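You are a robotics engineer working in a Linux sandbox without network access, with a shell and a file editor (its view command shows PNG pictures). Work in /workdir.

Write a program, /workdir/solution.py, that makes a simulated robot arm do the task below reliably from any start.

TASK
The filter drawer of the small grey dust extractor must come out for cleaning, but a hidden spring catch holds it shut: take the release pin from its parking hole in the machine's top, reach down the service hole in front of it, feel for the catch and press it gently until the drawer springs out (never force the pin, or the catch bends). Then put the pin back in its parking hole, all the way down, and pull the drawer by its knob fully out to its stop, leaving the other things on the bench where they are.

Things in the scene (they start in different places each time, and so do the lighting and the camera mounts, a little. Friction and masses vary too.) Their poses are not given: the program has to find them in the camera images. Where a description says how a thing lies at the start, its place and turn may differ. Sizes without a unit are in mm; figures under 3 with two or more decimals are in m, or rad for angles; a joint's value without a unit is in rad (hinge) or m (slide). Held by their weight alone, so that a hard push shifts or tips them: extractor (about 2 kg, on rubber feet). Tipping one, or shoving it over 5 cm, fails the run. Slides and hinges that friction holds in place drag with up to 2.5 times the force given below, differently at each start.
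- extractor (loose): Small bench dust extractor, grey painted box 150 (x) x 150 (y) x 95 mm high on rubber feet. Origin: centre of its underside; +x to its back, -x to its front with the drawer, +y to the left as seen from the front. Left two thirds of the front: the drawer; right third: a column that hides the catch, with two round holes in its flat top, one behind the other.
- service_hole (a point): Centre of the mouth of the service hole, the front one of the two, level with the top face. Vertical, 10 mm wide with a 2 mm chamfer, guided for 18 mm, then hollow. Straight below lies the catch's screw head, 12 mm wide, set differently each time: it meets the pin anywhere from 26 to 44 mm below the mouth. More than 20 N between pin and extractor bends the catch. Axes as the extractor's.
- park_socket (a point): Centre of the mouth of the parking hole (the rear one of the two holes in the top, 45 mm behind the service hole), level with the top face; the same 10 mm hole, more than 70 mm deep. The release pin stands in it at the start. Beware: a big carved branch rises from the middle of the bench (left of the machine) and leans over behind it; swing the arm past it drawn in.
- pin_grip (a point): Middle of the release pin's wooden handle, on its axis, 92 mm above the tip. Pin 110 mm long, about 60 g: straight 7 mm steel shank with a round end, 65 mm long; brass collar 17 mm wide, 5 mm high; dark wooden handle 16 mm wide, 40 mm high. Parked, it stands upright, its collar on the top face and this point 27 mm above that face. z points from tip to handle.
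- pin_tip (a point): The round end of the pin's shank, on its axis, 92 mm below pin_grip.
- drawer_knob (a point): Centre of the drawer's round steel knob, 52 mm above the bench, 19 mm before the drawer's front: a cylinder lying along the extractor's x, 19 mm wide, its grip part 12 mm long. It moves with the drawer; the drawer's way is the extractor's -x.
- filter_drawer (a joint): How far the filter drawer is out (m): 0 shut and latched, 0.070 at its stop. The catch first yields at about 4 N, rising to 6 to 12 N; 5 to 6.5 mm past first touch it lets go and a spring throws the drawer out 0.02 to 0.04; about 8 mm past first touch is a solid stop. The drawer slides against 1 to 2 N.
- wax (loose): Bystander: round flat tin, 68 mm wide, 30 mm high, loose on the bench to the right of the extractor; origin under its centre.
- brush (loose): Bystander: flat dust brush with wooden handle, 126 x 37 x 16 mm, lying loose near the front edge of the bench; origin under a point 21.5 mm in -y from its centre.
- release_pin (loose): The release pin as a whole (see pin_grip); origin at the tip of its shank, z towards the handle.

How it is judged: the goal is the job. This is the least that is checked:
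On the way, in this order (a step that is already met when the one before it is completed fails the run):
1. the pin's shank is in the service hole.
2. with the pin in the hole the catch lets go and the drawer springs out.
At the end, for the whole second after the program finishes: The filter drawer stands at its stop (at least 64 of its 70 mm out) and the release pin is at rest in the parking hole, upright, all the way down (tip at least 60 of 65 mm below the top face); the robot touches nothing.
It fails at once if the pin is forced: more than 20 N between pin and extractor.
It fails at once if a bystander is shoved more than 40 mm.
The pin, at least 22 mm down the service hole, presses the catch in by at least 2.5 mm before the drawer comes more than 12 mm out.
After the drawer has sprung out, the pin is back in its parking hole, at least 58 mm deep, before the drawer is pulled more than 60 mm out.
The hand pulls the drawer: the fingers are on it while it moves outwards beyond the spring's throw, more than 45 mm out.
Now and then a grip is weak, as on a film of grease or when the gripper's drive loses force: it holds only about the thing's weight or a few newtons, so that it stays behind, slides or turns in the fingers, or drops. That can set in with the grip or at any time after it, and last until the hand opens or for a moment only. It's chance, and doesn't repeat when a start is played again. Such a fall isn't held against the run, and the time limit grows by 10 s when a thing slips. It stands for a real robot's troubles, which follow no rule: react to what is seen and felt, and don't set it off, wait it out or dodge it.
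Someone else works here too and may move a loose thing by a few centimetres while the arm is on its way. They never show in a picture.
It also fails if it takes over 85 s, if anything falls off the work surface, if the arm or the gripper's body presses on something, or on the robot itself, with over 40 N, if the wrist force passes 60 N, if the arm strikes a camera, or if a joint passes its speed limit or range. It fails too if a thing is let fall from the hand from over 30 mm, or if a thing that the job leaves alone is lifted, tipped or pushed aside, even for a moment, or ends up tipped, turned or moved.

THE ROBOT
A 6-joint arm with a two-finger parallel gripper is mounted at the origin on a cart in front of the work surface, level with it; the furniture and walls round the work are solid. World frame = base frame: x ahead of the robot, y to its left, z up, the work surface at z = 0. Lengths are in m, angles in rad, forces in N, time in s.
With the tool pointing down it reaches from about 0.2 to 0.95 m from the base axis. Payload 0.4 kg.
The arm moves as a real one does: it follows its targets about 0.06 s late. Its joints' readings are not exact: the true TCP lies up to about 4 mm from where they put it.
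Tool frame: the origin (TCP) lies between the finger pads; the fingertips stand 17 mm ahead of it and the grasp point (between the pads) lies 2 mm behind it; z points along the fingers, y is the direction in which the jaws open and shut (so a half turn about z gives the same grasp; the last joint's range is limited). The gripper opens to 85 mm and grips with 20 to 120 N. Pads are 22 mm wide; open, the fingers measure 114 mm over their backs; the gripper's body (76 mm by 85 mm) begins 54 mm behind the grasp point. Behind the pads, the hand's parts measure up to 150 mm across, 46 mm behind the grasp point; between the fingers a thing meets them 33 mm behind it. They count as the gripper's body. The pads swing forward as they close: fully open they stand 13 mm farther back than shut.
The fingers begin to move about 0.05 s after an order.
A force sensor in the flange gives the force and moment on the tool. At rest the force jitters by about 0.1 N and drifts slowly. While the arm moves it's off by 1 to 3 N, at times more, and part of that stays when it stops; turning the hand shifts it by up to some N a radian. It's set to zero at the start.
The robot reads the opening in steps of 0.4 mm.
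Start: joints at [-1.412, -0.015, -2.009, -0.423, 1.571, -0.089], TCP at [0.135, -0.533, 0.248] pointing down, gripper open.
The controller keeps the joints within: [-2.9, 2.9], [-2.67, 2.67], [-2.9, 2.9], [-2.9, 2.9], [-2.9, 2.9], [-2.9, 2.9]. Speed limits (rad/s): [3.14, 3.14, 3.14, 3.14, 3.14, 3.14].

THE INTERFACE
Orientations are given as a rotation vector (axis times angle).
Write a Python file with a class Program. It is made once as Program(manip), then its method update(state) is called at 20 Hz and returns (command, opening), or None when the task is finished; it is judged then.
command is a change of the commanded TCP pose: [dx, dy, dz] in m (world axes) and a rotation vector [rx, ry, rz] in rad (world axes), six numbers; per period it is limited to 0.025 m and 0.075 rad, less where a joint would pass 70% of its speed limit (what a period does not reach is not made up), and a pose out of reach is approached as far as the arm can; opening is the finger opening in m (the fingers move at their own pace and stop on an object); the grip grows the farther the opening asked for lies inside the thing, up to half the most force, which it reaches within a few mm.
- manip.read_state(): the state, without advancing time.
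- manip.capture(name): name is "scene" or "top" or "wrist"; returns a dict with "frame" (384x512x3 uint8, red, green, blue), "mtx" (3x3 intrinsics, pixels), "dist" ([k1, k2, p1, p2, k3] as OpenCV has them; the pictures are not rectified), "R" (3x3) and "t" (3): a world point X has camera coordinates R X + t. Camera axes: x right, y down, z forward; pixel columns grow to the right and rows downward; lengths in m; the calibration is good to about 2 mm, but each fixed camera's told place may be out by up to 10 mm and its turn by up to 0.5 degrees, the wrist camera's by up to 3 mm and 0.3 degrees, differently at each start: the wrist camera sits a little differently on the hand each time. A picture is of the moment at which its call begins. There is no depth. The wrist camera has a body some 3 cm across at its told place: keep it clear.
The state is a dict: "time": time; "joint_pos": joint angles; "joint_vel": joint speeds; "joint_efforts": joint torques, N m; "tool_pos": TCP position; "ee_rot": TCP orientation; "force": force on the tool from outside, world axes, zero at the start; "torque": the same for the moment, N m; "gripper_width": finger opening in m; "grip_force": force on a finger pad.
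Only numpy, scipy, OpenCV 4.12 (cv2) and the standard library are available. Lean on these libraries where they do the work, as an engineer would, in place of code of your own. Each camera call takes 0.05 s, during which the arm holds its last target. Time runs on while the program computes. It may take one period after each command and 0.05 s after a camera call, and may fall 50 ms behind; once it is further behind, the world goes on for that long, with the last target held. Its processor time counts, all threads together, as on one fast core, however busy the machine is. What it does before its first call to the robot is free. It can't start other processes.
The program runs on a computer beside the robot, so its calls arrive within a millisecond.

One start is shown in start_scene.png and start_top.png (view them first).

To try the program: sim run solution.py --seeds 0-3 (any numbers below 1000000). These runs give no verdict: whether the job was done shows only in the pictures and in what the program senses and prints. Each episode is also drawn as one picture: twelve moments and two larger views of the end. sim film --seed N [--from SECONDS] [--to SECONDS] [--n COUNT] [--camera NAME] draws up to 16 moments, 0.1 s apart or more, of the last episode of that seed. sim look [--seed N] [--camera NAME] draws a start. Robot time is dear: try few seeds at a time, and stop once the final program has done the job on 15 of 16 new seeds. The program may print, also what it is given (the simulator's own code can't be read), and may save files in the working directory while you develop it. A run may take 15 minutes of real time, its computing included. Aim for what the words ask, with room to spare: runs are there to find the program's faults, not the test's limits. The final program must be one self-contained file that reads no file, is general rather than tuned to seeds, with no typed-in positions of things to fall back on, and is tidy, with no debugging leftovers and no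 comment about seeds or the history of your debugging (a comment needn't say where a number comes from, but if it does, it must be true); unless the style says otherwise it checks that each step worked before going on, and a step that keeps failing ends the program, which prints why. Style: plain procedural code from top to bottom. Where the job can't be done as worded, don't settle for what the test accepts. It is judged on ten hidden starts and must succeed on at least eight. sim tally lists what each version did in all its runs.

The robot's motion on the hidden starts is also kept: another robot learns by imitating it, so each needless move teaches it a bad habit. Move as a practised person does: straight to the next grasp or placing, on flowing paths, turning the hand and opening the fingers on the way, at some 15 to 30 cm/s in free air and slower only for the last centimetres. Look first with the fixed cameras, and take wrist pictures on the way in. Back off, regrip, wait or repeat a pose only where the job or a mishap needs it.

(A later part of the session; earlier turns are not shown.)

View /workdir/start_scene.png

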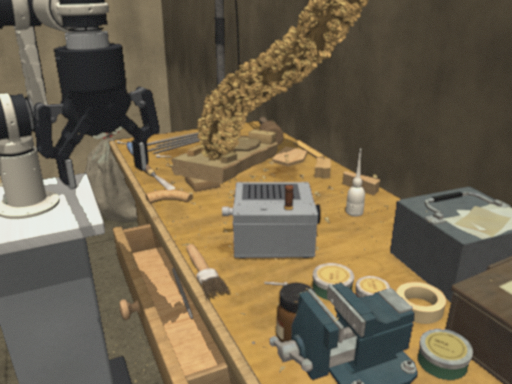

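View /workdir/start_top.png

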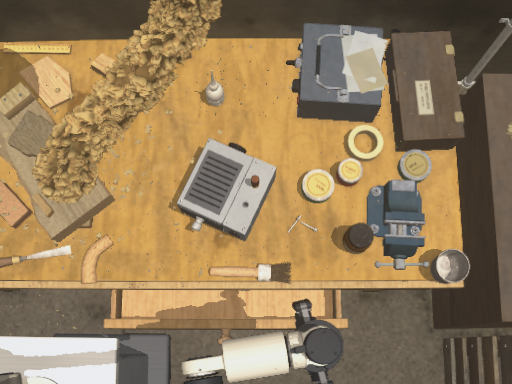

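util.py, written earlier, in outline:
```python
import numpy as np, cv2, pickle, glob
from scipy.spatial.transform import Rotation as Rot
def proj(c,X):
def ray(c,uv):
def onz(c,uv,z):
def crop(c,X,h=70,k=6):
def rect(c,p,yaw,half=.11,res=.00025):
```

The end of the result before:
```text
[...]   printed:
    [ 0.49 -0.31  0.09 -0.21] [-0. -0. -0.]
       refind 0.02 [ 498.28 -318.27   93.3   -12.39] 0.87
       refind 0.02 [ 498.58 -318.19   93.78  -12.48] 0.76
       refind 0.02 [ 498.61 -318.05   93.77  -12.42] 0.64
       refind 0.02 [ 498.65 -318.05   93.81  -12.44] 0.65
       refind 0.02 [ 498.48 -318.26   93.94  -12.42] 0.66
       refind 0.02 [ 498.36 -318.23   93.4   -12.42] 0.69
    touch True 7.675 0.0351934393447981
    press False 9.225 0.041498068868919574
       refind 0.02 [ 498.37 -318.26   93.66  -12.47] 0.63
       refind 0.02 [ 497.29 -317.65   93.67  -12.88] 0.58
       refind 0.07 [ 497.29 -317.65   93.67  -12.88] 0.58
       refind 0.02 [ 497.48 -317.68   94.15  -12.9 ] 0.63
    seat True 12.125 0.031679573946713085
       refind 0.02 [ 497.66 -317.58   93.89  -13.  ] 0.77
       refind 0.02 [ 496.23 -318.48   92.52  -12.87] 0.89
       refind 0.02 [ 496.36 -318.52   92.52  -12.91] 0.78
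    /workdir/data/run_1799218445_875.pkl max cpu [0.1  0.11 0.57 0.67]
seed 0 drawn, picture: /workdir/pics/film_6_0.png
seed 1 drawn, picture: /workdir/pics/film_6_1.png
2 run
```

```bash
cd /workdir; cat > show.py <<'E'
from util import *
import sys
def load(k): return pickle.load(open(glob.glob(f'data/run*{k}*')[0],'rb'))
def sheet(k,out='m.png',sel=None,mask=False,box=(120,384,130,450),z=1.2,n=4):
    log,pics=load(k);T=[]
    for i,p in enumerate(pics):
        if sel is not None and i not in sel or sel is None and i<2: continue
        im=p['frame'][...,::-1].copy()
        if mask: im[(cv2.Canny(p['clear'],50,100)>0)]=(0,0,255)
        im=cv2.resize(im[box[0]:box[1],box[2]:box[3]],None,fx=z,fy=z,interpolation=cv2.INTER_CUBIC);cv2.putText(im,f"{i} {p['time']:.1f}",(3,14),0,.5,(255,255,255));T.append(im)
    T+=[0*T[0]]*(-len(T)%n)
    cv2.imwrite(out,np.vstack([np.hstack(T[i:i+n]) for i in range(0,len(T),n)]))
def dump(k,a,b):
    log,pics=load(k)
    for l in log:
        if a<=l['time']<=b: print('%.2f'%l['time'],np.round(l['tool_pos']*1e3,1),np.round((l['tool_pos']-l['target'][:3])*1e3,1),'trim',np.round(l['trim']*1e3,1),'F',np.round(l['force'],1),'M',np.round(l['torque'],2),'w %.1f g %.0f'%(l['gripper_width']*1e3,l['grip_force']))
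E
python3 -c "
from show import *
sheet('_949',mask=True);sheet('_875','m2.png');dump('_875',3.3,12.6)"
```

View /workdir/m.png

View /workdir/m2.png

```text
3.33 [ 511.6 -371.6  123.4] [-0.6  0.9  2.6] trim [-0.7  1.7 -1.3] F [-2.3 -0.2 -0.4] M [ 0.02  0.03 -0.03] w 30.2 g 0
3.38 [ 511.6 -371.5  120.9] [-0.5  0.9  0.1] trim [-0.6  1.5 -1.3] F [-2.2 -0.3 -0.5] M [-0.    0.01 -0.04] w 30.2 g 0
3.42 [ 511.8 -371.5  119.9] [-0.4  0.9 -0.9] trim [-0.5  1.3 -1.1] F [-1.9 -0.1 -0.2] M [-0.01  0.02 -0.02] w 30.2 g 0
3.48 [ 512.  -371.7  119.9] [-0.2  0.7 -0.9] trim [-0.5  1.2 -0.9] F [-1.6 -0.6  0.4] M [-0.03  0.01 -0.02] w 30.2 g 0
3.58 [ 512.  -371.7  119.9] [-0.2  0.7 -0.9] trim [-0.4  1.  -0.7] F [-1.5 -0.5  0.2] M [-0.01  0.02 -0.02] w 30.2 g 0
3.62 [ 512.  -371.7  119.9] [-0.2  0.7 -0.9] trim [-0.4  0.9 -0.6] F [-1.6 -0.4 -0.1] M [-0.01  0.01 -0.03] w 24.1 g 0
3.67 [ 512.  -371.7  119.9] [-0.1  0.7 -0.9] trim [-0.4  0.7 -0.4] F [-1.6 -0.9  0.1] M [-0.04 -0.06 -0.03] w 16.5 g 0
3.73 [ 512.1 -371.7  120. ] [-0.1  0.7 -0.7] trim [-0.3  0.6 -0.2] F [-1.  -0.6  2.1] M [-0.11 -0.1  -0.02] w 14.4 g 58
3.77 [ 512.1 -371.7  120.1] [-0.1  0.7 -0.7] trim [-0.3  0.4 -0.1] F [-1.6 -0.3  1.2] M [-0.01 -0.03 -0.02] w 14.4 g 58
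3.83 [ 512.1 -371.7  120.1] [-0.1  0.7 -0.7] trim [-0.3  0.3  0.1] F [-2.   0.1  0.4] M [ 0.05  0.05 -0.03] w 14.4 g 58
3.88 [ 512.1 -371.8  120.1] [-0.   0.7 -0.7] trim [-0.3  0.2  0.2] F [-2.1  0.5  0.3] M [ 0.05  0.06 -0.03] w 14.4 g 58
3.92 [ 512.1 -371.8  120.1] [-0.   0.7 -1.7] trim [-0.3  0.1  0.3] F [-1.9 -0.2 -0. ] M [ 0.03  0.04 -0.03] w 14.4 g 58
4.03 [ 512.1 -371.7  120.1] [-0.   0.7 -4.5] trim [-0.3 -0.1  0.3] F [-2.6 -0.3 -0.9] M [ 0.01  0.01 -0.01] w 14.4 g 58
4.08 [ 512.  -371.7  120.4] [-0.2  0.8 -8.6] trim [-0.3 -0.2  0.3] F [-2.   0.2 -2.1] M [ 0.02 -0.01 -0.04] w 14.4 g 58
4.12 [ 511.8 -371.6  122.5] [ -0.4   0.8 -12.1] trim [-0.2 -0.4  0.3] F [-1.9 -1.3 -1.9] M [-0.03 -0.03 -0.04] w 14.4 g 58
4.17 [ 512.  -371.9  126.9] [ -0.2   0.5 -14.3] trim [-0.1 -0.5  0.3] F [-1.8 -0.7 -1.3] M [ 0.    0.02 -0.02] w 14.4 g 58
4.22 [ 512.2 -372.4  133. ] [  0.   -0.  -15.3] trim [-0.1 -0.5  0.3] F [-1.5 -0.8 -1.7] M [-0.01  0.01 -0.03] w 14.4 g 58
4.28 [ 512.8 -372.4  140.1] [  0.6   0.  -15.7] trim [-0.1 -0.5  0.3] F [-1.7  0.1 -1.1] M [ 0.12  0.13 -0.02] w 14.4 g 58
4.33 [ 512.8 -372.4  147.4] [  0.6  -0.  -15.8] trim [-0.1 -0.5  0.3] F [-3.2  0.1 -1.2] M [ 0.17  0.21 -0.04] w 14.4 g 58
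4.38 [ 512.7 -372.5  155. ] [  0.5  -0.1 -15.4] trim [-0.1 -0.5  0.3] F [-2.5  0.  -0.3] M [ 0.22  0.22 -0.02] w 14.4 g 58
4.42 [ 512.8 -372.5  162.5] [  0.6  -0.1 -14.4] trim [-0.1 -0.5  0.3] F [-3.  -1.  -0.2] M [ 0.23  0.26 -0.02] w 14.4 g 58
4.47 [ 512.8 -372.5  169.8] [  0.6  -0.1 -12.8] trim [-0.1 -0.5  0.3] F [-3.1  0.  -0.6] M [ 0.25  0.27 -0.02] w 14.4 g 58
4.53 [ 513.  -372.4  176.5] [  0.8   0.  -10.4] trim [-0.3 -0.5  0.3] F [-1.8  1.1 -0.8] M [ 0.27  0.3  -0.03] w 14.4 g 58
4.58 [ 513.  -372.7  182.4] [ 0.9 -0.2 -7.3] trim [-0.5 -0.4  0.3] F [-1.6 -0.2  0.1] M [ 0.1   0.11 -0.02] w 14.4 g 58
4.62 [ 513.3 -373.1  187.8] [ 1.1 -0.7 -3. ] trim [-0.7 -0.3  0.3] F [-1.  -1.   0.2] M [ 0.    0.01 -0.01] w 14.4 g 58
4.67 [ 513.3 -373.5  191.4] [ 2.1 -1.3 -0.2] trim [-0.9 -0.1  0.3] F [-1.8 -1.   0. ] M [-0.    0.01 -0.03] w 14.4 g 58
4.78 [ 512.5 -373.4  192.7] [ 4.1 -1.8  0.6] trim [-1.1  0.1  0. ] F [-1.8 -0.1 -1. ] M [-0.    0.01 -0.03] w 14.4 g 58
4.83 [ 511.9 -373.3  193.9] [ 7.8 -2.7  1.7] trim [-1.1  0.3 -0.4] F [-1.  -0.6 -0.5] M [-0.03 -0.03 -0.03] w 14.4 g 58
4.88 [ 509.9 -372.4  194.9] [10.9 -2.9  2.8] trim [-1.1  0.4 -1. ] F [-0.5 -0.9  0.6] M [-0.03 -0.05 -0.01] w 14.4 g 58
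4.92 [ 505.4 -371.3  194.4] [12.2 -3.1  2.5] trim [-1.1  0.5 -1.4] F [-1.7 -0.9 -0.9] M [-0.02 -0.02 -0.03] w 14.4 g 58
4.97 [ 499.9 -370.   193.3] [12.6 -3.1  1.8] trim [-1.1  0.6 -1.7] F [-1.7 -1.  -0.1] M [-0.   -0.   -0.03] w 14.4 g 58
5.03 [ 493.8 -368.5  192.1] [12.4 -2.9  1.1] trim [-1.1  0.6 -1.7] F [-1.7 -0.8 -0.7] M [ 0.01  0.02 -0.01] w 14.4 g 58
5.08 [ 487.7 -367.1  191.2] [11.4 -2.6  0.7] trim [-1.1  0.6 -1.6] F [-2.3 -0.6 -0.8] M [-0.    0.03 -0.02] w 14.4 g 58
5.12 [ 481.8 -365.9  190.7] [ 9.7 -2.4  0.5] trim [-1.1  0.6 -1.5] F [-1.3 -0.8 -0.1] M [ 0.01  0.02 -0.01] w 14.4 g 58
5.17 [ 476.2 -365.2  190.3] [ 6.9 -2.3  0.4] trim [-1.1  0.8 -1.5] F [-2.3 -0.9 -0.6] M [ 0.02  0.03 -0.02] w 14.4 g 58
5.22 [ 471.2 -365.   189.9] [ 3.  -2.3  0.1] trim [-1.   1.1 -1.4] F [-2.6 -0.4 -0.5] M [-0.05  0.1  -0.03] w 14.4 g 58
5.28 [ 467.8 -364.9  189.6] [-0.4 -2.2 -0.2] trim [-0.9  1.5 -1.4] F [-1.7 -0.5 -0.7] M [ 0.04  0.04 -0.02] w 14.4 g 58
5.33 [ 466.3 -364.6  189.4] [-1.9 -1.9 -0.4] trim [-0.5  1.9 -1.3] F [-2.7 -0.7 -0.1] M [-0.01  0.07 -0.04] w 14.4 g 58
5.38 [ 466.7 -363.6  189.4] [-1.5 -0.9 -0.4] trim [-0.2  2.1 -1.2] F [-2.1 -0.8 -0.8] M [ 0.02  0.01 -0.02] w 14.4 g 58
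5.42 [ 467.3 -362.9  189.5] [-1.  -0.2  0.4] trim [-0.   2.2 -1.2] F [-1.9 -1.1 -0.6] M [-0.01  0.01 -0.03] w 14.4 g 58
5.53 [ 468.2 -361.8  189.5] [-0.1  0.8  1.2] trim [ 0.   2.  -1.2] F [-1.7 -0.8 -0.4] M [-0.01  0.03 -0.02] w 14.4 g 58
5.58 [ 468.7 -361.6  189.7] [0.5 1.1 2.2] trim [-0.1  1.8 -1.2] F [-1.9 -0.9 -0.3] M [-0.01 -0.   -0.01] w 14.4 g 58
5.62 [ 469.3 -361.3  189.8] [1.  1.3 3. ] trim [-0.3  1.5 -1.2] F [-2.5 -0.5 -0.2] M [-0.01  0.03 -0.03] w 14.4 g 58
5.67 [ 469.8 -360.9  189.2] [1.6 1.8 3.2] trim [-0.6  1.1 -1.2] F [-1.9 -0.2 -0.3] M [-0.01  0.01 -0.02] w 14.4 g 58
5.72 [ 469.6 -361.1  188.2] [1.3 1.6 3. ] trim [-0.9  0.8 -1.2] F [-2.1 -0.6 -0.3] M [-0.    0.02 -0.01] w 14.4 g 58
5.78 [ 469.2 -361.3  187.1] [0.9 1.3 2.6] trim [-1.1  0.6 -1.2] F [-2.1 -0.5 -0.3] M [-0.    0.02 -0.02] w 14.4 g 58
5.83 [ 468.9 -361.6  186.1] [0.6 1.1 2.3] trim [-1.2  0.3 -1.2] F [-1.9 -1.  -0.4] M [-0.    0.02 -0.02] w 14.4 g 58
5.88 [ 468.6 -361.9  185. ] [0.4 0.8 2. ] trim [-1.3  0.2 -1.2] F [-2.3 -0.7 -0.5] M [-0.01  0.03 -0.02] w 14.4 g 58
5.92 [ 468.4 -362.2  184. ] [0.2 0.5 1.7] trim [-1.3  0.1 -1.2] F [-2.5  0.  -0.7] M [-0.    0.02 -0.02] w 14.4 g 58
5.97 [ 468.2 -362.5  183.1] [-0.1  0.2  1.5] trim [-1.3  0.  -1.2] F [-3.  -0.6 -0.4] M [-0.01  0.02 -0.03] w 14.4 g 58
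6.03 [ 467.9 -362.8  182.2] [-0.3 -0.2  1.4] trim [-1.2  0.1 -1.2] F [-2.  -0.8 -0.7] M [-0.01 -0.   -0.03] w 14.4 g 58
6.08 [ 467.9 -363.   181.3] [-0.3 -0.3  1.3] trim [-1.1  0.1 -1.2] F [-1.6 -0.8  0.2] M [-0.    0.   -0.02] w 14.4 g 58
6.12 [ 468.  -363.   180.5] [-0.3 -0.3  1.2] trim [-1.1  0.2 -1.2] F [-1.9 -0.3 -0.6] M [ 0.    0.01 -0.04] w 14.4 g 58
6.17 [ 468.  -363.   179.6] [-0.3 -0.3  1.1] trim [-1.   0.2 -1.2] F [-2.5 -0.6 -0.4] M [ 0.01  0.02 -0.04] w 14.4 g 58
6.22 [ 468.  -363.   178.8] [-0.3 -0.3  1.1] trim [-1.   0.3 -1.2] F [-2.2 -0.1 -0.3] M [-0.    0.   -0.05] w 14.4 g 58
6.28 [ 468.  -363.   178.1] [-0.3 -0.3  1.3] trim [-0.9  0.4 -1.2] F [-2.4 -0.5 -0.3] M [ 0.01  0.01 -0.04] w 14.4 g 58
6.33 [ 468.  -363.   177.3] [-0.2 -0.3  1.5] trim [-0.9  0.4 -1.2] F [-2.3 -0.3 -0.6] M [-0.    0.01 -0.04] w 14.4 g 58
6.38 [ 468.  -363.   176.3] [-0.2 -0.3  1.6] trim [-0.8  0.5 -1.2] F [-2.6 -0.4 -0.4] M [ 0.01  0.01 -0.04] w 14.4 g 58
6.42 [ 468.  -363.   175.3] [-0.2 -0.3  1.5] trim [-0.8  0.5 -1.2] F [-1.7  0.1 -0.1] M [ 0.01  0.   -0.03] w 14.4 g 58
6.47 [ 468.  -363.   174.3] [-0.2 -0.3  1.5] trim [-0.7  0.6 -1.2] F [-1.1 -0.6 -0.7] M [ 0.01  0.01 -0.01] w 14.4 g 58
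6.53 [ 468.  -363.   173.3] [-0.2 -0.3  1.5] trim [-0.7  0.7 -1.2] F [-1.3 -1.  -0.3] M [ 0.01 -0.   -0.02] w 14.4 g 58
6.58 [ 468.  -363.   172.3] [-0.2 -0.3  1.5] trim [-0.6  0.7 -1.2] F [-1.9 -0.  -0.2] M [ 0.01  0.02 -0.01] w 14.4 g 58
6.62 [ 468.  -363.   171.3] [-0.2 -0.3  1.5] trim [-0.6  0.8 -1.2] F [-1.4 -0.2 -0. ] M [ 0.01  0.   -0.02] w 14.4 g 58
6.67 [ 468.  -363.   170.3] [-0.2 -0.3  1.5] trim [-0.6  0.8 -1.2] F [-2.  -0.6 -0.2] M [ 0.02  0.   -0.03] w 14.4 g 58
6.72 [ 468.  -363.   169.3] [-0.2 -0.3  1.5] trim [-0.5  0.9 -1.2] F [-1.8 -0.8  0.1] M [ 0.05  0.01 -0.02] w 14.4 g 58
6.78 [ 468.  -363.   168.3] [-0.2 -0.3  1.5] trim [-0.5  0.9 -1.2] F [-1.9 -0.4 -0.2] M [ 0.04  0.   -0.03] w 14.4 g 58
6.83 [ 468.1 -362.9  167.3] [-0.2 -0.2  1.5] trim [-0.4  1.  -1.2] F [-2.  -0.  -0.3] M [ 0.03 -0.   -0.02] w 14.4 g 58
6.88 [ 468.1 -362.8  166.3] [-0.1 -0.2  1.5] trim [-0.4  1.  -1.2] F [-1.7 -0.2 -0.3] M [ 0.01  0.02 -0.01] w 14.4 g 58
6.92 [ 468.2 -362.8  165.3] [-0.1 -0.1  1.5] trim [-0.4  1.  -1.2] F [-1.7 -0.3 -0.5] M [ 0.    0.02 -0.01] w 14.4 g 58
6.97 [ 468.2 -362.7  164.3] [-0.  -0.   1.5] trim [-0.4  1.  -1.2] F [-1.9 -0.3 -0. ] M [-0.01  0.02 -0.02] w 14.4 g 58
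7.03 [ 468.3 -362.6  163.3] [0.1 0.1 1.5] trim [-0.4  1.  -1.2] F [-1.8 -0.7 -0.1] M [-0.01  0.02 -0.01] w 14.4 g 58
7.08 [ 468.3 -362.6  162.3] [0.1 0.1 1.5] trim [-0.4  1.  -1.2] F [-2.  -0.9 -0.1] M [-0.02  0.01 -0.02] w 14.4 g 58
7.12 [ 468.4 -362.5  161.3] [0.1 0.1 1.5] trim [-0.4  1.  -1.2] F [-2.3 -0.7  0.2] M [-0.02  0.01 -0.02] w 14.4 g 58
7.17 [ 468.4 -362.5  160.3] [0.1 0.2 1.5] trim [-0.5  0.9 -1.2] F [-2.3 -0.5 -0.6] M [-0.02  0.01 -0.03] w 14.4 g 58
7.22 [ 468.4 -362.5  159.3] [0.1 0.2 1.5] trim [-0.5  0.9 -1.2] F [-2.  -1.1 -0.5] M [-0.02  0.02 -0.03] w 14.4 g 58
7.28 [ 468.4 -362.5  158.3] [0.1 0.2 1.5] trim [-0.5  0.9 -1.2] F [-1.9 -1.1 -0.5] M [ 0.01  0.02 -0.  ] w 14.4 g 58
7.33 [ 468.4 -362.5  157.3] [0.1 0.2 1.5] trim [-0.5  0.8 -1.2] F [-2.2 -0.9 -0. ] M [-0.01  0.02 -0.03] w 14.4 g 58
7.38 [ 468.4 -362.5  156.3] [0.1 0.2 1.5] trim [-0.6  0.8 -1.2] F [-2.1 -0.9  0. ] M [-0.02  0.02 -0.02] w 14.4 g 58
7.42 [ 468.4 -362.5  155.3] [0.1 0.2 1.5] trim [-0.6  0.8 -1.2] F [-2.5 -0.9 -0.3] M [-0.02  0.02 -0.01] w 14.4 g 58
7.47 [ 468.4 -362.5  154.3] [0.1 0.2 1.5] trim [-0.6  0.7 -1.2] F [-2.3 -0.6 -0.1] M [-0.01  0.01 -0.03] w 14.4 g 58
7.53 [ 468.4 -362.5  153.3] [0.1 0.2 1.5] trim [-0.6  0.7 -1.2] F [-2.5 -0.6 -0.3] M [-0.01  0.02 -0.05] w 14.4 g 58
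7.58 [ 468.4 -362.5  152.3] [0.1 0.2 1.5] trim [-0.7  0.7 -1.2] F [-2.  -0.7 -0. ] M [ 0.    0.02 -0.02] w 14.4 g 58
7.62 [ 468.4 -362.5  151.3] [0.2 0.2 1.5] trim [-0.7  0.6 -1.2] F [-1.7 -0.5 -0.7] M [-0.    0.01 -0.01] w 14.4 g 58
7.67 [ 468.5 -362.7  150.6] [0.3 0.  1.1] trim [-0.7  0.6 -1.2] F [-2.3 -0.3  2.5] M [ 0.15  0.17 -0.02] w 14.4 g 59
7.72 [ 468.8 -362.9  150.4] [ 0.5 -0.2  1.1] trim [-0.8  0.7 -1.2] F [-3.   0.8  4.5] M [ 0.34  0.41 -0.03] w 14.4 g 59
7.78 [ 468.8 -363.   150.2] [ 0.5 -0.3  1.2] trim [-0.9  0.7 -1.2] F [-3.2  1.1  5.1] M [ 0.38  0.44 -0.02] w 14.4 g 59
7.83 [ 468.8 -362.9  150.1] [ 0.5 -0.2  1.3] trim [-1.   0.8 -1.2] F [-3.2  1.1  5.3] M [ 0.33  0.39 -0.  ] w 14.4 g 59
7.88 [ 468.7 -362.9  149.9] [ 0.5 -0.2  1.3] trim [-1.1  0.8 -1.2] F [-2.7  0.6  4.8] M [ 0.28  0.33 -0.01] w 14.4 g 59
7.92 [ 468.7 -362.8  149.7] [ 0.5 -0.1  1.4] trim [-1.2  0.8 -1.2] F [-2.9 -0.1  5. ] M [ 0.2   0.23 -0.03] w 14.4 g 59
7.97 [ 468.7 -362.8  149.4] [ 0.4 -0.1  1.4] trim [-1.3  0.9 -1.2] F [-1.9 -0.3  5.2] M [ 0.14  0.18 -0.02] w 14.4 g 59
8.03 [ 468.6 -362.8  149.1] [ 0.4 -0.1  1.3] trim [-1.4  0.9 -1.2] F [-2.1 -0.2  5.2] M [ 0.09  0.1  -0.  ] w 14.4 g 59
8.07 [ 468.6 -362.8  148.8] [ 0.3 -0.1  1.3] trim [-1.5  0.9 -1.2] F [-2.  -0.2  5.6] M [ 0.03  0.06 -0.04] w 14.4 g 59
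8.12 [ 468.5 -362.8  148.6] [ 0.3 -0.1  1.3] trim [-1.5  0.9 -1.2] F [-1.3 -0.7  5.6] M [-0.02 -0.01 -0.02] w 14.4 g 59
8.18 [ 468.5 -362.8  148.3] [ 0.2 -0.1  1.3] trim [-1.6  0.9 -1.2] F [-1.4 -0.5  6. ] M [-0.06 -0.05 -0.  ] w 14.4 g 59
8.22 [ 468.4 -362.8  148.1] [ 0.2 -0.1  1.3] trim [-1.6  1.  -1.2] F [-1.8 -0.7  6. ] M [-0.05 -0.05 -0.02] w 14.4 g 59
8.28 [ 468.4 -362.8  147.9] [ 0.2 -0.1  1.4] trim [-1.6  1.  -1.2] F [-2.1 -0.6  5.8] M [-0.05 -0.05 -0.03] w 14.4 g 59
8.32 [ 468.4 -362.8  147.7] [ 0.2 -0.1  1.4] trim [-1.7  1.  -1.2] F [-1.7 -0.6  6.2] M [-0.03 -0.03 -0.01] w 14.4 g 59
8.38 [ 468.4 -362.8  147.5] [ 0.2 -0.1  1.5] trim [-1.7  1.  -1.2] F [-2.1 -0.8  6.4] M [-0.04 -0.03 -0.03] w 14.4 g 59
8.43 [ 468.4 -362.8  147.3] [ 0.2 -0.1  1.5] trim [-1.7  1.1 -1.2] F [-2.1 -0.9  6.1] M [-0.03 -0.04 -0.02] w 14.4 g 59
8.47 [ 468.4 -362.8  147.1] [ 0.2 -0.1  1.6] trim [-1.8  1.1 -1.2] F [-1.8 -0.6  6.2] M [-0.02 -0.05 -0.03] w 14.4 g 59
8.53 [ 468.4 -362.8  147. ] [ 0.2 -0.2  1.7] trim [-1.8  1.1 -1.2] F [-1.9 -0.4  6.3] M [-0.02 -0.06 -0.04] w 14.4 g 59
8.57 [ 468.4 -362.8  146.8] [ 0.2 -0.2  1.8] trim [-1.9  1.2 -1.2] F [-1.9 -0.7  6.5] M [-0.01 -0.07 -0.02] w 14.4 g 59
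8.62 [ 468.4 -362.9  146.6] [ 0.2 -0.2  1.8] trim [-1.9  1.2 -1.2] F [-1.6 -0.5  6.8] M [ 0.01 -0.06 -0.02] w 14.4 g 59
8.68 [ 468.4 -362.9  146.4] [ 0.2 -0.2  1.9] trim [-1.9  1.2 -1.2] F [-2.  -0.5  6.9] M [ 0.02 -0.07 -0.02] w 14.4 g 59
8.72 [ 468.4 -362.9  146.2] [ 0.2 -0.2  2. ] trim [-1.9  1.3 -1.2] F [-1.7 -0.2  6.8] M [ 0.04 -0.08 -0.03] w 14.4 g 59
8.78 [ 468.4 -362.9  146.1] [ 0.1 -0.2  2. ] trim [-2.   1.3 -1.2] F [-1.8 -0.2  6.7] M [ 0.05 -0.09 -0.02] w 14.4 g 59
8.82 [ 468.4 -362.9  145.9] [ 0.1 -0.2  2.1] trim [-2.   1.4 -1.2] F [-1.9 -0.4  7.3] M [ 0.04 -0.1  -0.03] w 14.4 g 59
8.88 [ 468.4 -362.9  145.7] [ 0.1 -0.2  2.2] trim [-2.   1.4 -1.2] F [-1.9 -0.2  7.6] M [ 0.06 -0.11 -0.03] w 14.4 g 59
8.93 [ 468.4 -362.9  145.5] [ 0.1 -0.2  2.2] trim [-2.1  1.4 -1.2] F [-2.1 -0.2  7.5] M [ 0.07 -0.11 -0.02] w 14.4 g 59
8.97 [ 468.3 -362.8  145.2] [ 0.1 -0.2  2.2] trim [-2.1  1.5 -1.2] F [-1.6 -0.3  6. ] M [-0.   -0.25 -0.03] w 14.4 g 59
9.03 [ 468.3 -362.9  145. ] [ 0.1 -0.2  2.2] trim [-2.1  1.5 -1.2] F [-1.3 -0.4  6.9] M [ 0.06 -0.18 -0.03] w 14.4 g 59
9.07 [ 468.3 -362.9  144.8] [ 0.1 -0.2  2.3] trim [-2.1  1.6 -1.2] F [-1.4 -0.5  7.1] M [ 0.05 -0.17 -0.02] w 14.4 g 59
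9.12 [ 468.3 -362.9  144.6] [ 0.1 -0.2  2.4] trim [-2.1  1.6 -1.2] F [-1.7 -0.3  7.4] M [ 0.07 -0.18 -0.03] w 14.4 g 59
9.18 [ 468.3 -362.9  144.5] [ 0.1 -0.2  2.4] trim [-2.1  1.6 -1.2] F [-1.  -0.6  7.6] M [ 0.07 -0.19 -0.02] w 14.4 g 59
9.22 [ 468.3 -362.9  144.3] [ 0.1 -0.2  1.2] trim [-2.2  1.7 -1.2] F [-0.9 -0.2  7.8] M [ 0.07 -0.2  -0.01] w 14.4 g 59
9.28 [ 468.3 -362.9  144.2] [ 0.1 -0.2  0.1] trim [-2.2  1.7 -1.2] F [-1.3 -0.   7.4] M [ 0.08 -0.21 -0.03] w 14.4 g 59
9.32 [ 468.3 -362.9  144.2] [ 0.1 -0.2 -2.3] trim [-2.2  1.8 -1.2] F [-1.  -0.2  7.9] M [ 0.01 -0.3  -0.04] w 14.4 g 59
9.47 [ 467.9 -362.6  144.1] [-0.4  0.1 -7.1] trim [-2.1  1.8 -1.2] F [ 0.1 -1.8  7.1] M [-0.24 -0.53 -0.02] w 14.4 g 59
9.53 [ 467.2 -362.1  145.1] [ -1.    0.6 -12.4] trim [-1.9  1.6 -1.2] F [ 0.9 -2.1  4.5] M [-0.46 -0.78 -0.02] w 14.4 g 59
9.57 [ 467.  -361.7  148.5] [ -1.3   1.  -16.3] trim [-1.9  1.6 -1.2] F [ 3.8 -2.8  2.4] M [-0.74 -1.32 -0.01] w 14.4 g 59
9.62 [ 466.7 -361.4  153.5] [ -1.5   1.3 -18.8] trim [-1.9  1.6 -1.2] F [ 4.7 -5.  -2.1] M [-0.91 -1.53 -0.02] w 14.4 g 59
9.68 [ 466.  -361.   159.2] [ -2.2   1.7 -20.2] trim [-1.9  1.6 -1.2] F [ 3.4 -3.5 -3.3] M [-0.8  -1.22 -0.02] w 14.4 g 59
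9.72 [ 465.9 -360.9  166.1] [ -2.4   1.8 -19.1] trim [-1.9  1.6 -1.2] F [ 3.2 -4.4 -2.2] M [-0.78 -1.17 -0.01] w 14.4 g 59
9.78 [ 465.9 -360.9  173.1] [ -2.4   1.7 -16.2] trim [-1.4  1.3 -1.2] F [ 1.  -3.4 -0.9] M [-0.61 -0.93 -0.03] w 14.4 g 59
9.82 [ 465.9 -361.   179.1] [ -2.4   1.7 -11.7] trim [-1.   1.  -1.2] F [ 1.4 -2.  -0.6] M [-0.42 -0.71 -0.02] w 14.4 g 59
9.88 [ 465.8 -361.4  183.3] [-3.4  1.5 -8.7] trim [-0.5  0.7 -1.2] F [-2.1 -0.4  0.5] M [ 0.    0.   -0.03] w 14.4 g 59
10.12 [ 466.1 -362.4  187.5] [-5.9  1.1 -5.3] trim [-0.6  0.8 -1.2] F [-2.  -0.5 -0.6] M [-0.    0.02 -0.03] w 14.4 g 59
10.18 [ 467.4 -363.1  189.2] [-8.9  1.4 -3.7] trim [-0.6  0.9 -1.2] F [-2.   0.2 -1. ] M [ 0.05  0.05 -0.03] w 14.4 g 59
10.22 [ 470.1 -364.8  191.9] [-11.3   0.8  -1. ] trim [-0.6  1.2 -1.2] F [-2.5 -0.4 -0.2] M [ 0.03  0.03 -0.02] w 14.4 g 59
10.28 [ 474.3 -366.3  193.6] [-12.9   0.6   1. ] trim [-0.5  1.7 -1.2] F [-2.6 -1.8  0.2] M [-0.03  0.06 -0.03] w 14.4 g 59
10.32 [ 479.9 -366.7  193.9] [-13.3   1.5   1.8] trim [-0.4  1.9 -1.2] F [-2.  -1.4  0.6] M [-0.    0.04 -0.02] w 14.4 g 59
10.38 [ 486.  -367.3  193.5] [-13.    2.2   2.1] trim [-0.4  1.9 -1.2] F [-2.  -0.7 -0.2] M [ 0.    0.03 -0.02] w 14.4 g 59
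10.43 [ 492.3 -368.   192.8] [-11.9   2.7   1.9] trim [-0.4  1.9 -1.2] F [-2.1 -0.3  0.1] M [-0.01  0.02 -0.03] w 14.4 g 59
10.47 [ 498.4 -368.7  191.9] [-9.9  2.9  1.6] trim [-0.5  1.8 -1.2] F [-1.4 -0.7 -0.7] M [-0.01  0.01 -0.02] w 14.4 g 59
10.53 [ 504.1 -369.1  191. ] [-7.   3.1  1.1] trim [-0.5  1.5 -1.2] F [-2.3 -1.3 -0.7] M [-0.01  0.   -0.03] w 14.4 g 59
10.57 [ 509.  -369.1  190.2] [-3.2  3.3  0.5] trim [-0.7  1.  -1.2] F [-1.5 -0.9 -1.1] M [-0.02 -0.03 -0.03] w 14.4 g 59
10.62 [ 512.8 -368.8  189.7] [ 0.6  3.6 -0.1] trim [-0.8  0.3 -1.2] F [-0.2 -0.8 -1.4] M [ 0.04 -0.1  -0.02] w 14.4 g 59
10.68 [ 513.6 -370.   189.3] [ 1.4  2.5 -0.5] trim [-1.1 -0.2 -1.2] F [-2.  -1.1 -0.6] M [-0.03 -0.   -0.02] w 14.4 g 59
10.72 [ 513.5 -370.8  189.2] [ 1.3  1.6 -0.6] trim [-1.4 -0.5 -1.2] F [-1.7 -1.  -0.8] M [-0.01  0.01 -0.02] w 14.4 g 59
10.78 [ 513.1 -371.4  189.2] [0.9 1.  0.2] trim [-1.5 -0.7 -1.2] F [-2.1 -0.6 -0.4] M [-0.01  0.01 -0.03] w 14.4 g 59
10.88 [ 512.3 -372.6  189.2] [ 0.1 -0.1  0.9] trim [-1.6 -0.7 -1.2] F [-1.6 -0.2 -0.4] M [-0.01  0.02 -0.01] w 14.4 g 59
10.93 [ 511.8 -373.1  188.9] [-0.4 -0.7  1.3] trim [-1.5 -0.6 -1.2] F [-1.8 -0.6 -0.8] M [ 0.01  0.01 -0.03] w 14.4 g 59
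10.97 [ 511.6 -373.7  188.5] [-0.6 -1.3  1.7] trim [-1.4 -0.3 -1.2] F [-1.6 -0.4 -0.1] M [ 0.01  0.02 -0.01] w 14.4 g 59
11.03 [ 511.8 -374.3  188.4] [-0.4 -1.9  2.3] trim [-1.3  0.1 -1.2] F [-1.6 -0.2 -0.5] M [ 0.01  0.01 -0.01] w 14.4 g 59
11.07 [ 512.  -374.7  188.2] [-0.2 -2.3  2.9] trim [-1.3  0.6 -1.2] F [-1.7 -0.4 -0.2] M [-0.01  0.   -0.02] w 14.4 g 59
11.12 [ 511.9 -374.9  187.6] [-0.3 -2.5  3.1] trim [-1.2  1.  -1.2] F [-1.5 -0.5 -0.8] M [ 0.01 -0.02 -0.01] w 14.4 g 59
11.18 [ 511.5 -374.7  186.6] [-0.7 -2.3  2.8] trim [-1.1  1.5 -1.2] F [-1.9 -0.7  0.1] M [-0.01  0.02 -0.02] w 14.4 g 59
11.22 [ 511.1 -374.5  185.4] [-1.1 -2.1  2.4] trim [-0.9  1.9 -1.2] F [-2.3 -1.1 -0.5] M [ 0.    0.01 -0.02] w 14.4 g 59
11.28 [ 510.8 -374.2  184.3] [-1.4 -1.8  2. ] trim [-0.6  2.3 -1.2] F [-2.6 -1.  -0.2] M [-0.    0.08 -0.02] w 14.4 g 59
11.32 [ 511.1 -373.4  183.4] [-1.1 -1.   1.9] trim [-0.4  2.5 -1.2] F [-1.7 -0.3 -0.4] M [ 0.    0.01 -0.02] w 14.4 g 59
11.38 [ 511.5 -372.5  182.4] [-0.7 -0.1  1.6] trim [-0.2  2.5 -1.2] F [-1.4 -0.1  0. ] M [ 0.06  0.08 -0.02] w 14.4 g 59
11.43 [ 511.7 -371.9  181.3] [-0.4  0.5  1.3] trim [-0.1  2.4 -1.2] F [-2.  -0.5 -0.6] M [ 0.07  0.11 -0.02] w 14.4 g 59
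11.47 [ 512.  -371.5  180.4] [-0.2  0.9  1.1] trim [-0.1  2.2 -1.2] F [-2.4 -1.1 -0.3] M [ 0.01  0.25 -0.02] w 14.4 g 59
11.53 [ 512.1 -371.4  179.5] [-0.1  1.   1. ] trim [-0.1  2.  -1.2] F [-2.8 -0.7 -0.3] M [ 0.04  0.32 -0.02] w 14.4 g 59
11.57 [ 511.9 -371.7  178.7] [-0.2  0.7  0.9] trim [-0.   1.9 -1.2] F [-2.9 -0.5 -0.4] M [ 0.13  0.29 -0.01] w 14.4 g 59
11.62 [ 512.1 -371.6  177.8] [-0.1  0.8  2.5] trim [-0.   1.7 -1.2] F [-3.5 -0.3 -0.4] M [ 0.13  0.42 -0.01] w 14.4 g 59
11.68 [ 512.1 -371.8  176.9] [-0.   0.6  4.1] trim [-0.   1.6 -1.2] F [-4.3 -0.3  0.4] M [ 0.27  0.61 -0.02] w 14.4 g 59
11.72 [ 512.2 -371.8  174.8] [0.  0.6 4.5] trim [-0.   1.5 -1.2] F [-4.5  0.1  0.6] M [ 0.28  0.71 -0.02] w 14.4 g 59
11.78 [ 512.2 -371.7  172.1] [-0.   0.7  4.3] trim [ 0.   1.3 -1.2] F [-4.7  0.3 -0. ] M [ 0.24  0.68 -0.03] w 14.4 g 59
11.82 [ 512.1 -371.7  169.4] [-0.   0.7  4.1] trim [ 0.   1.2 -1.2] F [-4.9  0.2  0.7] M [ 0.28  0.74 -0.02] w 14.4 g 59
11.88 [ 512.2 -371.7  166.8] [-0.   0.7  4. ] trim [ 0.   1.1 -1.2] F [-5.3  0.5  0.6] M [ 0.31  0.85 -0.02] w 14.4 g 59
11.93 [ 512.2 -371.8  164.2] [0.  0.7 3.9] trim [ 0.   0.9 -1.2] F [-5.3  0.5  1. ] M [ 0.33  0.95 -0.02] w 14.4 g 59
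11.97 [ 512.2 -371.8  161.7] [0.1 0.6 3.9] trim [-0.   0.8 -1.2] F [-6.   0.2  1.1] M [ 0.4   1.04 -0.02] w 14.4 g 59
12.03 [ 512.3 -371.8  159.1] [0.1 0.6 3.9] trim [-0.   0.7 -1.2] F [-5.8  0.6  1. ] M [ 0.43  1.13 -0.03] w 14.4 g 59
12.07 [ 512.3 -371.8  156.6] [0.1 0.6 3.8] trim [-0.1  0.6 -1.2] F [-6.4  1.5  0.6] M [ 0.46  1.24 -0.01] w 14.4 g 59
12.12 [ 512.3 -371.8  154.1] [0.2 0.6 1.3] trim [-0.1  0.4 -1.2] F [-6.6  1.4  0.7] M [ 0.51  1.28 -0.05] w 14.4 g 59
12.18 [ 512.3 -371.7  151.8] [ 0.1  0.7 -1. ] trim [-0.1  0.3 -1. ] F [-6.2  0.9 -0.5] M [ 0.32  1.   -0.04] w 14.4 g 59
12.22 [ 513.5 -371.3  151.7] [ 1.3  1.1 -1.1] trim [-0.4  0.1 -0.8] F [-2.1 -0.3  0.9] M [-0.02 -0.02 -0.04] w 20.5 g 0
12.28 [ 514.3 -370.8  152. ] [ 2.1  1.6 -2.1] trim [-0.8 -0.2 -0.7] F [-2.  -0.6  0.2] M [-0.    0.01 -0.02] w 27.6 g 0
12.32 [ 514.4 -370.7  152. ] [ 2.2  1.7 -5. ] trim [-1.2 -0.6 -0.7] F [-1.8 -0.9  0.5] M [-0.01  0.01 -0.01] w 35.2 g 0
12.38 [ 513.9 -370.1  152. ] [ 1.7  2.3 -8.7] trim [-1.6 -1.  -0.7] F [-2.2 -0.9 -0.8] M [ 0.    0.02 -0.03] w 42.7 g 0
12.43 [ 512.8 -369.9  153.3] [  0.6   2.6 -10.5] trim [-1.7 -1.5 -0.7] F [-2.2 -0.5 -0.2] M [-0.    0.04 -0.03] w 44.9 g 0
12.47 [ 511.9 -371.3  156.8] [ 0.   0.8 -9.9] trim [-1.7 -1.8 -0.7] F [-2.2 -0.4 -0.4] M [ 0.01  0.03 -0.02] w 44.9 g 0
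12.57 [ 511.5 -374.   163.2] [ 0.7 -2.7 -6.1] trim [-1.5 -1.4 -0.7] F [-1.7 -0.3  0.4] M [-0.02 -0.   -0.04] w 44.9 g 0
```

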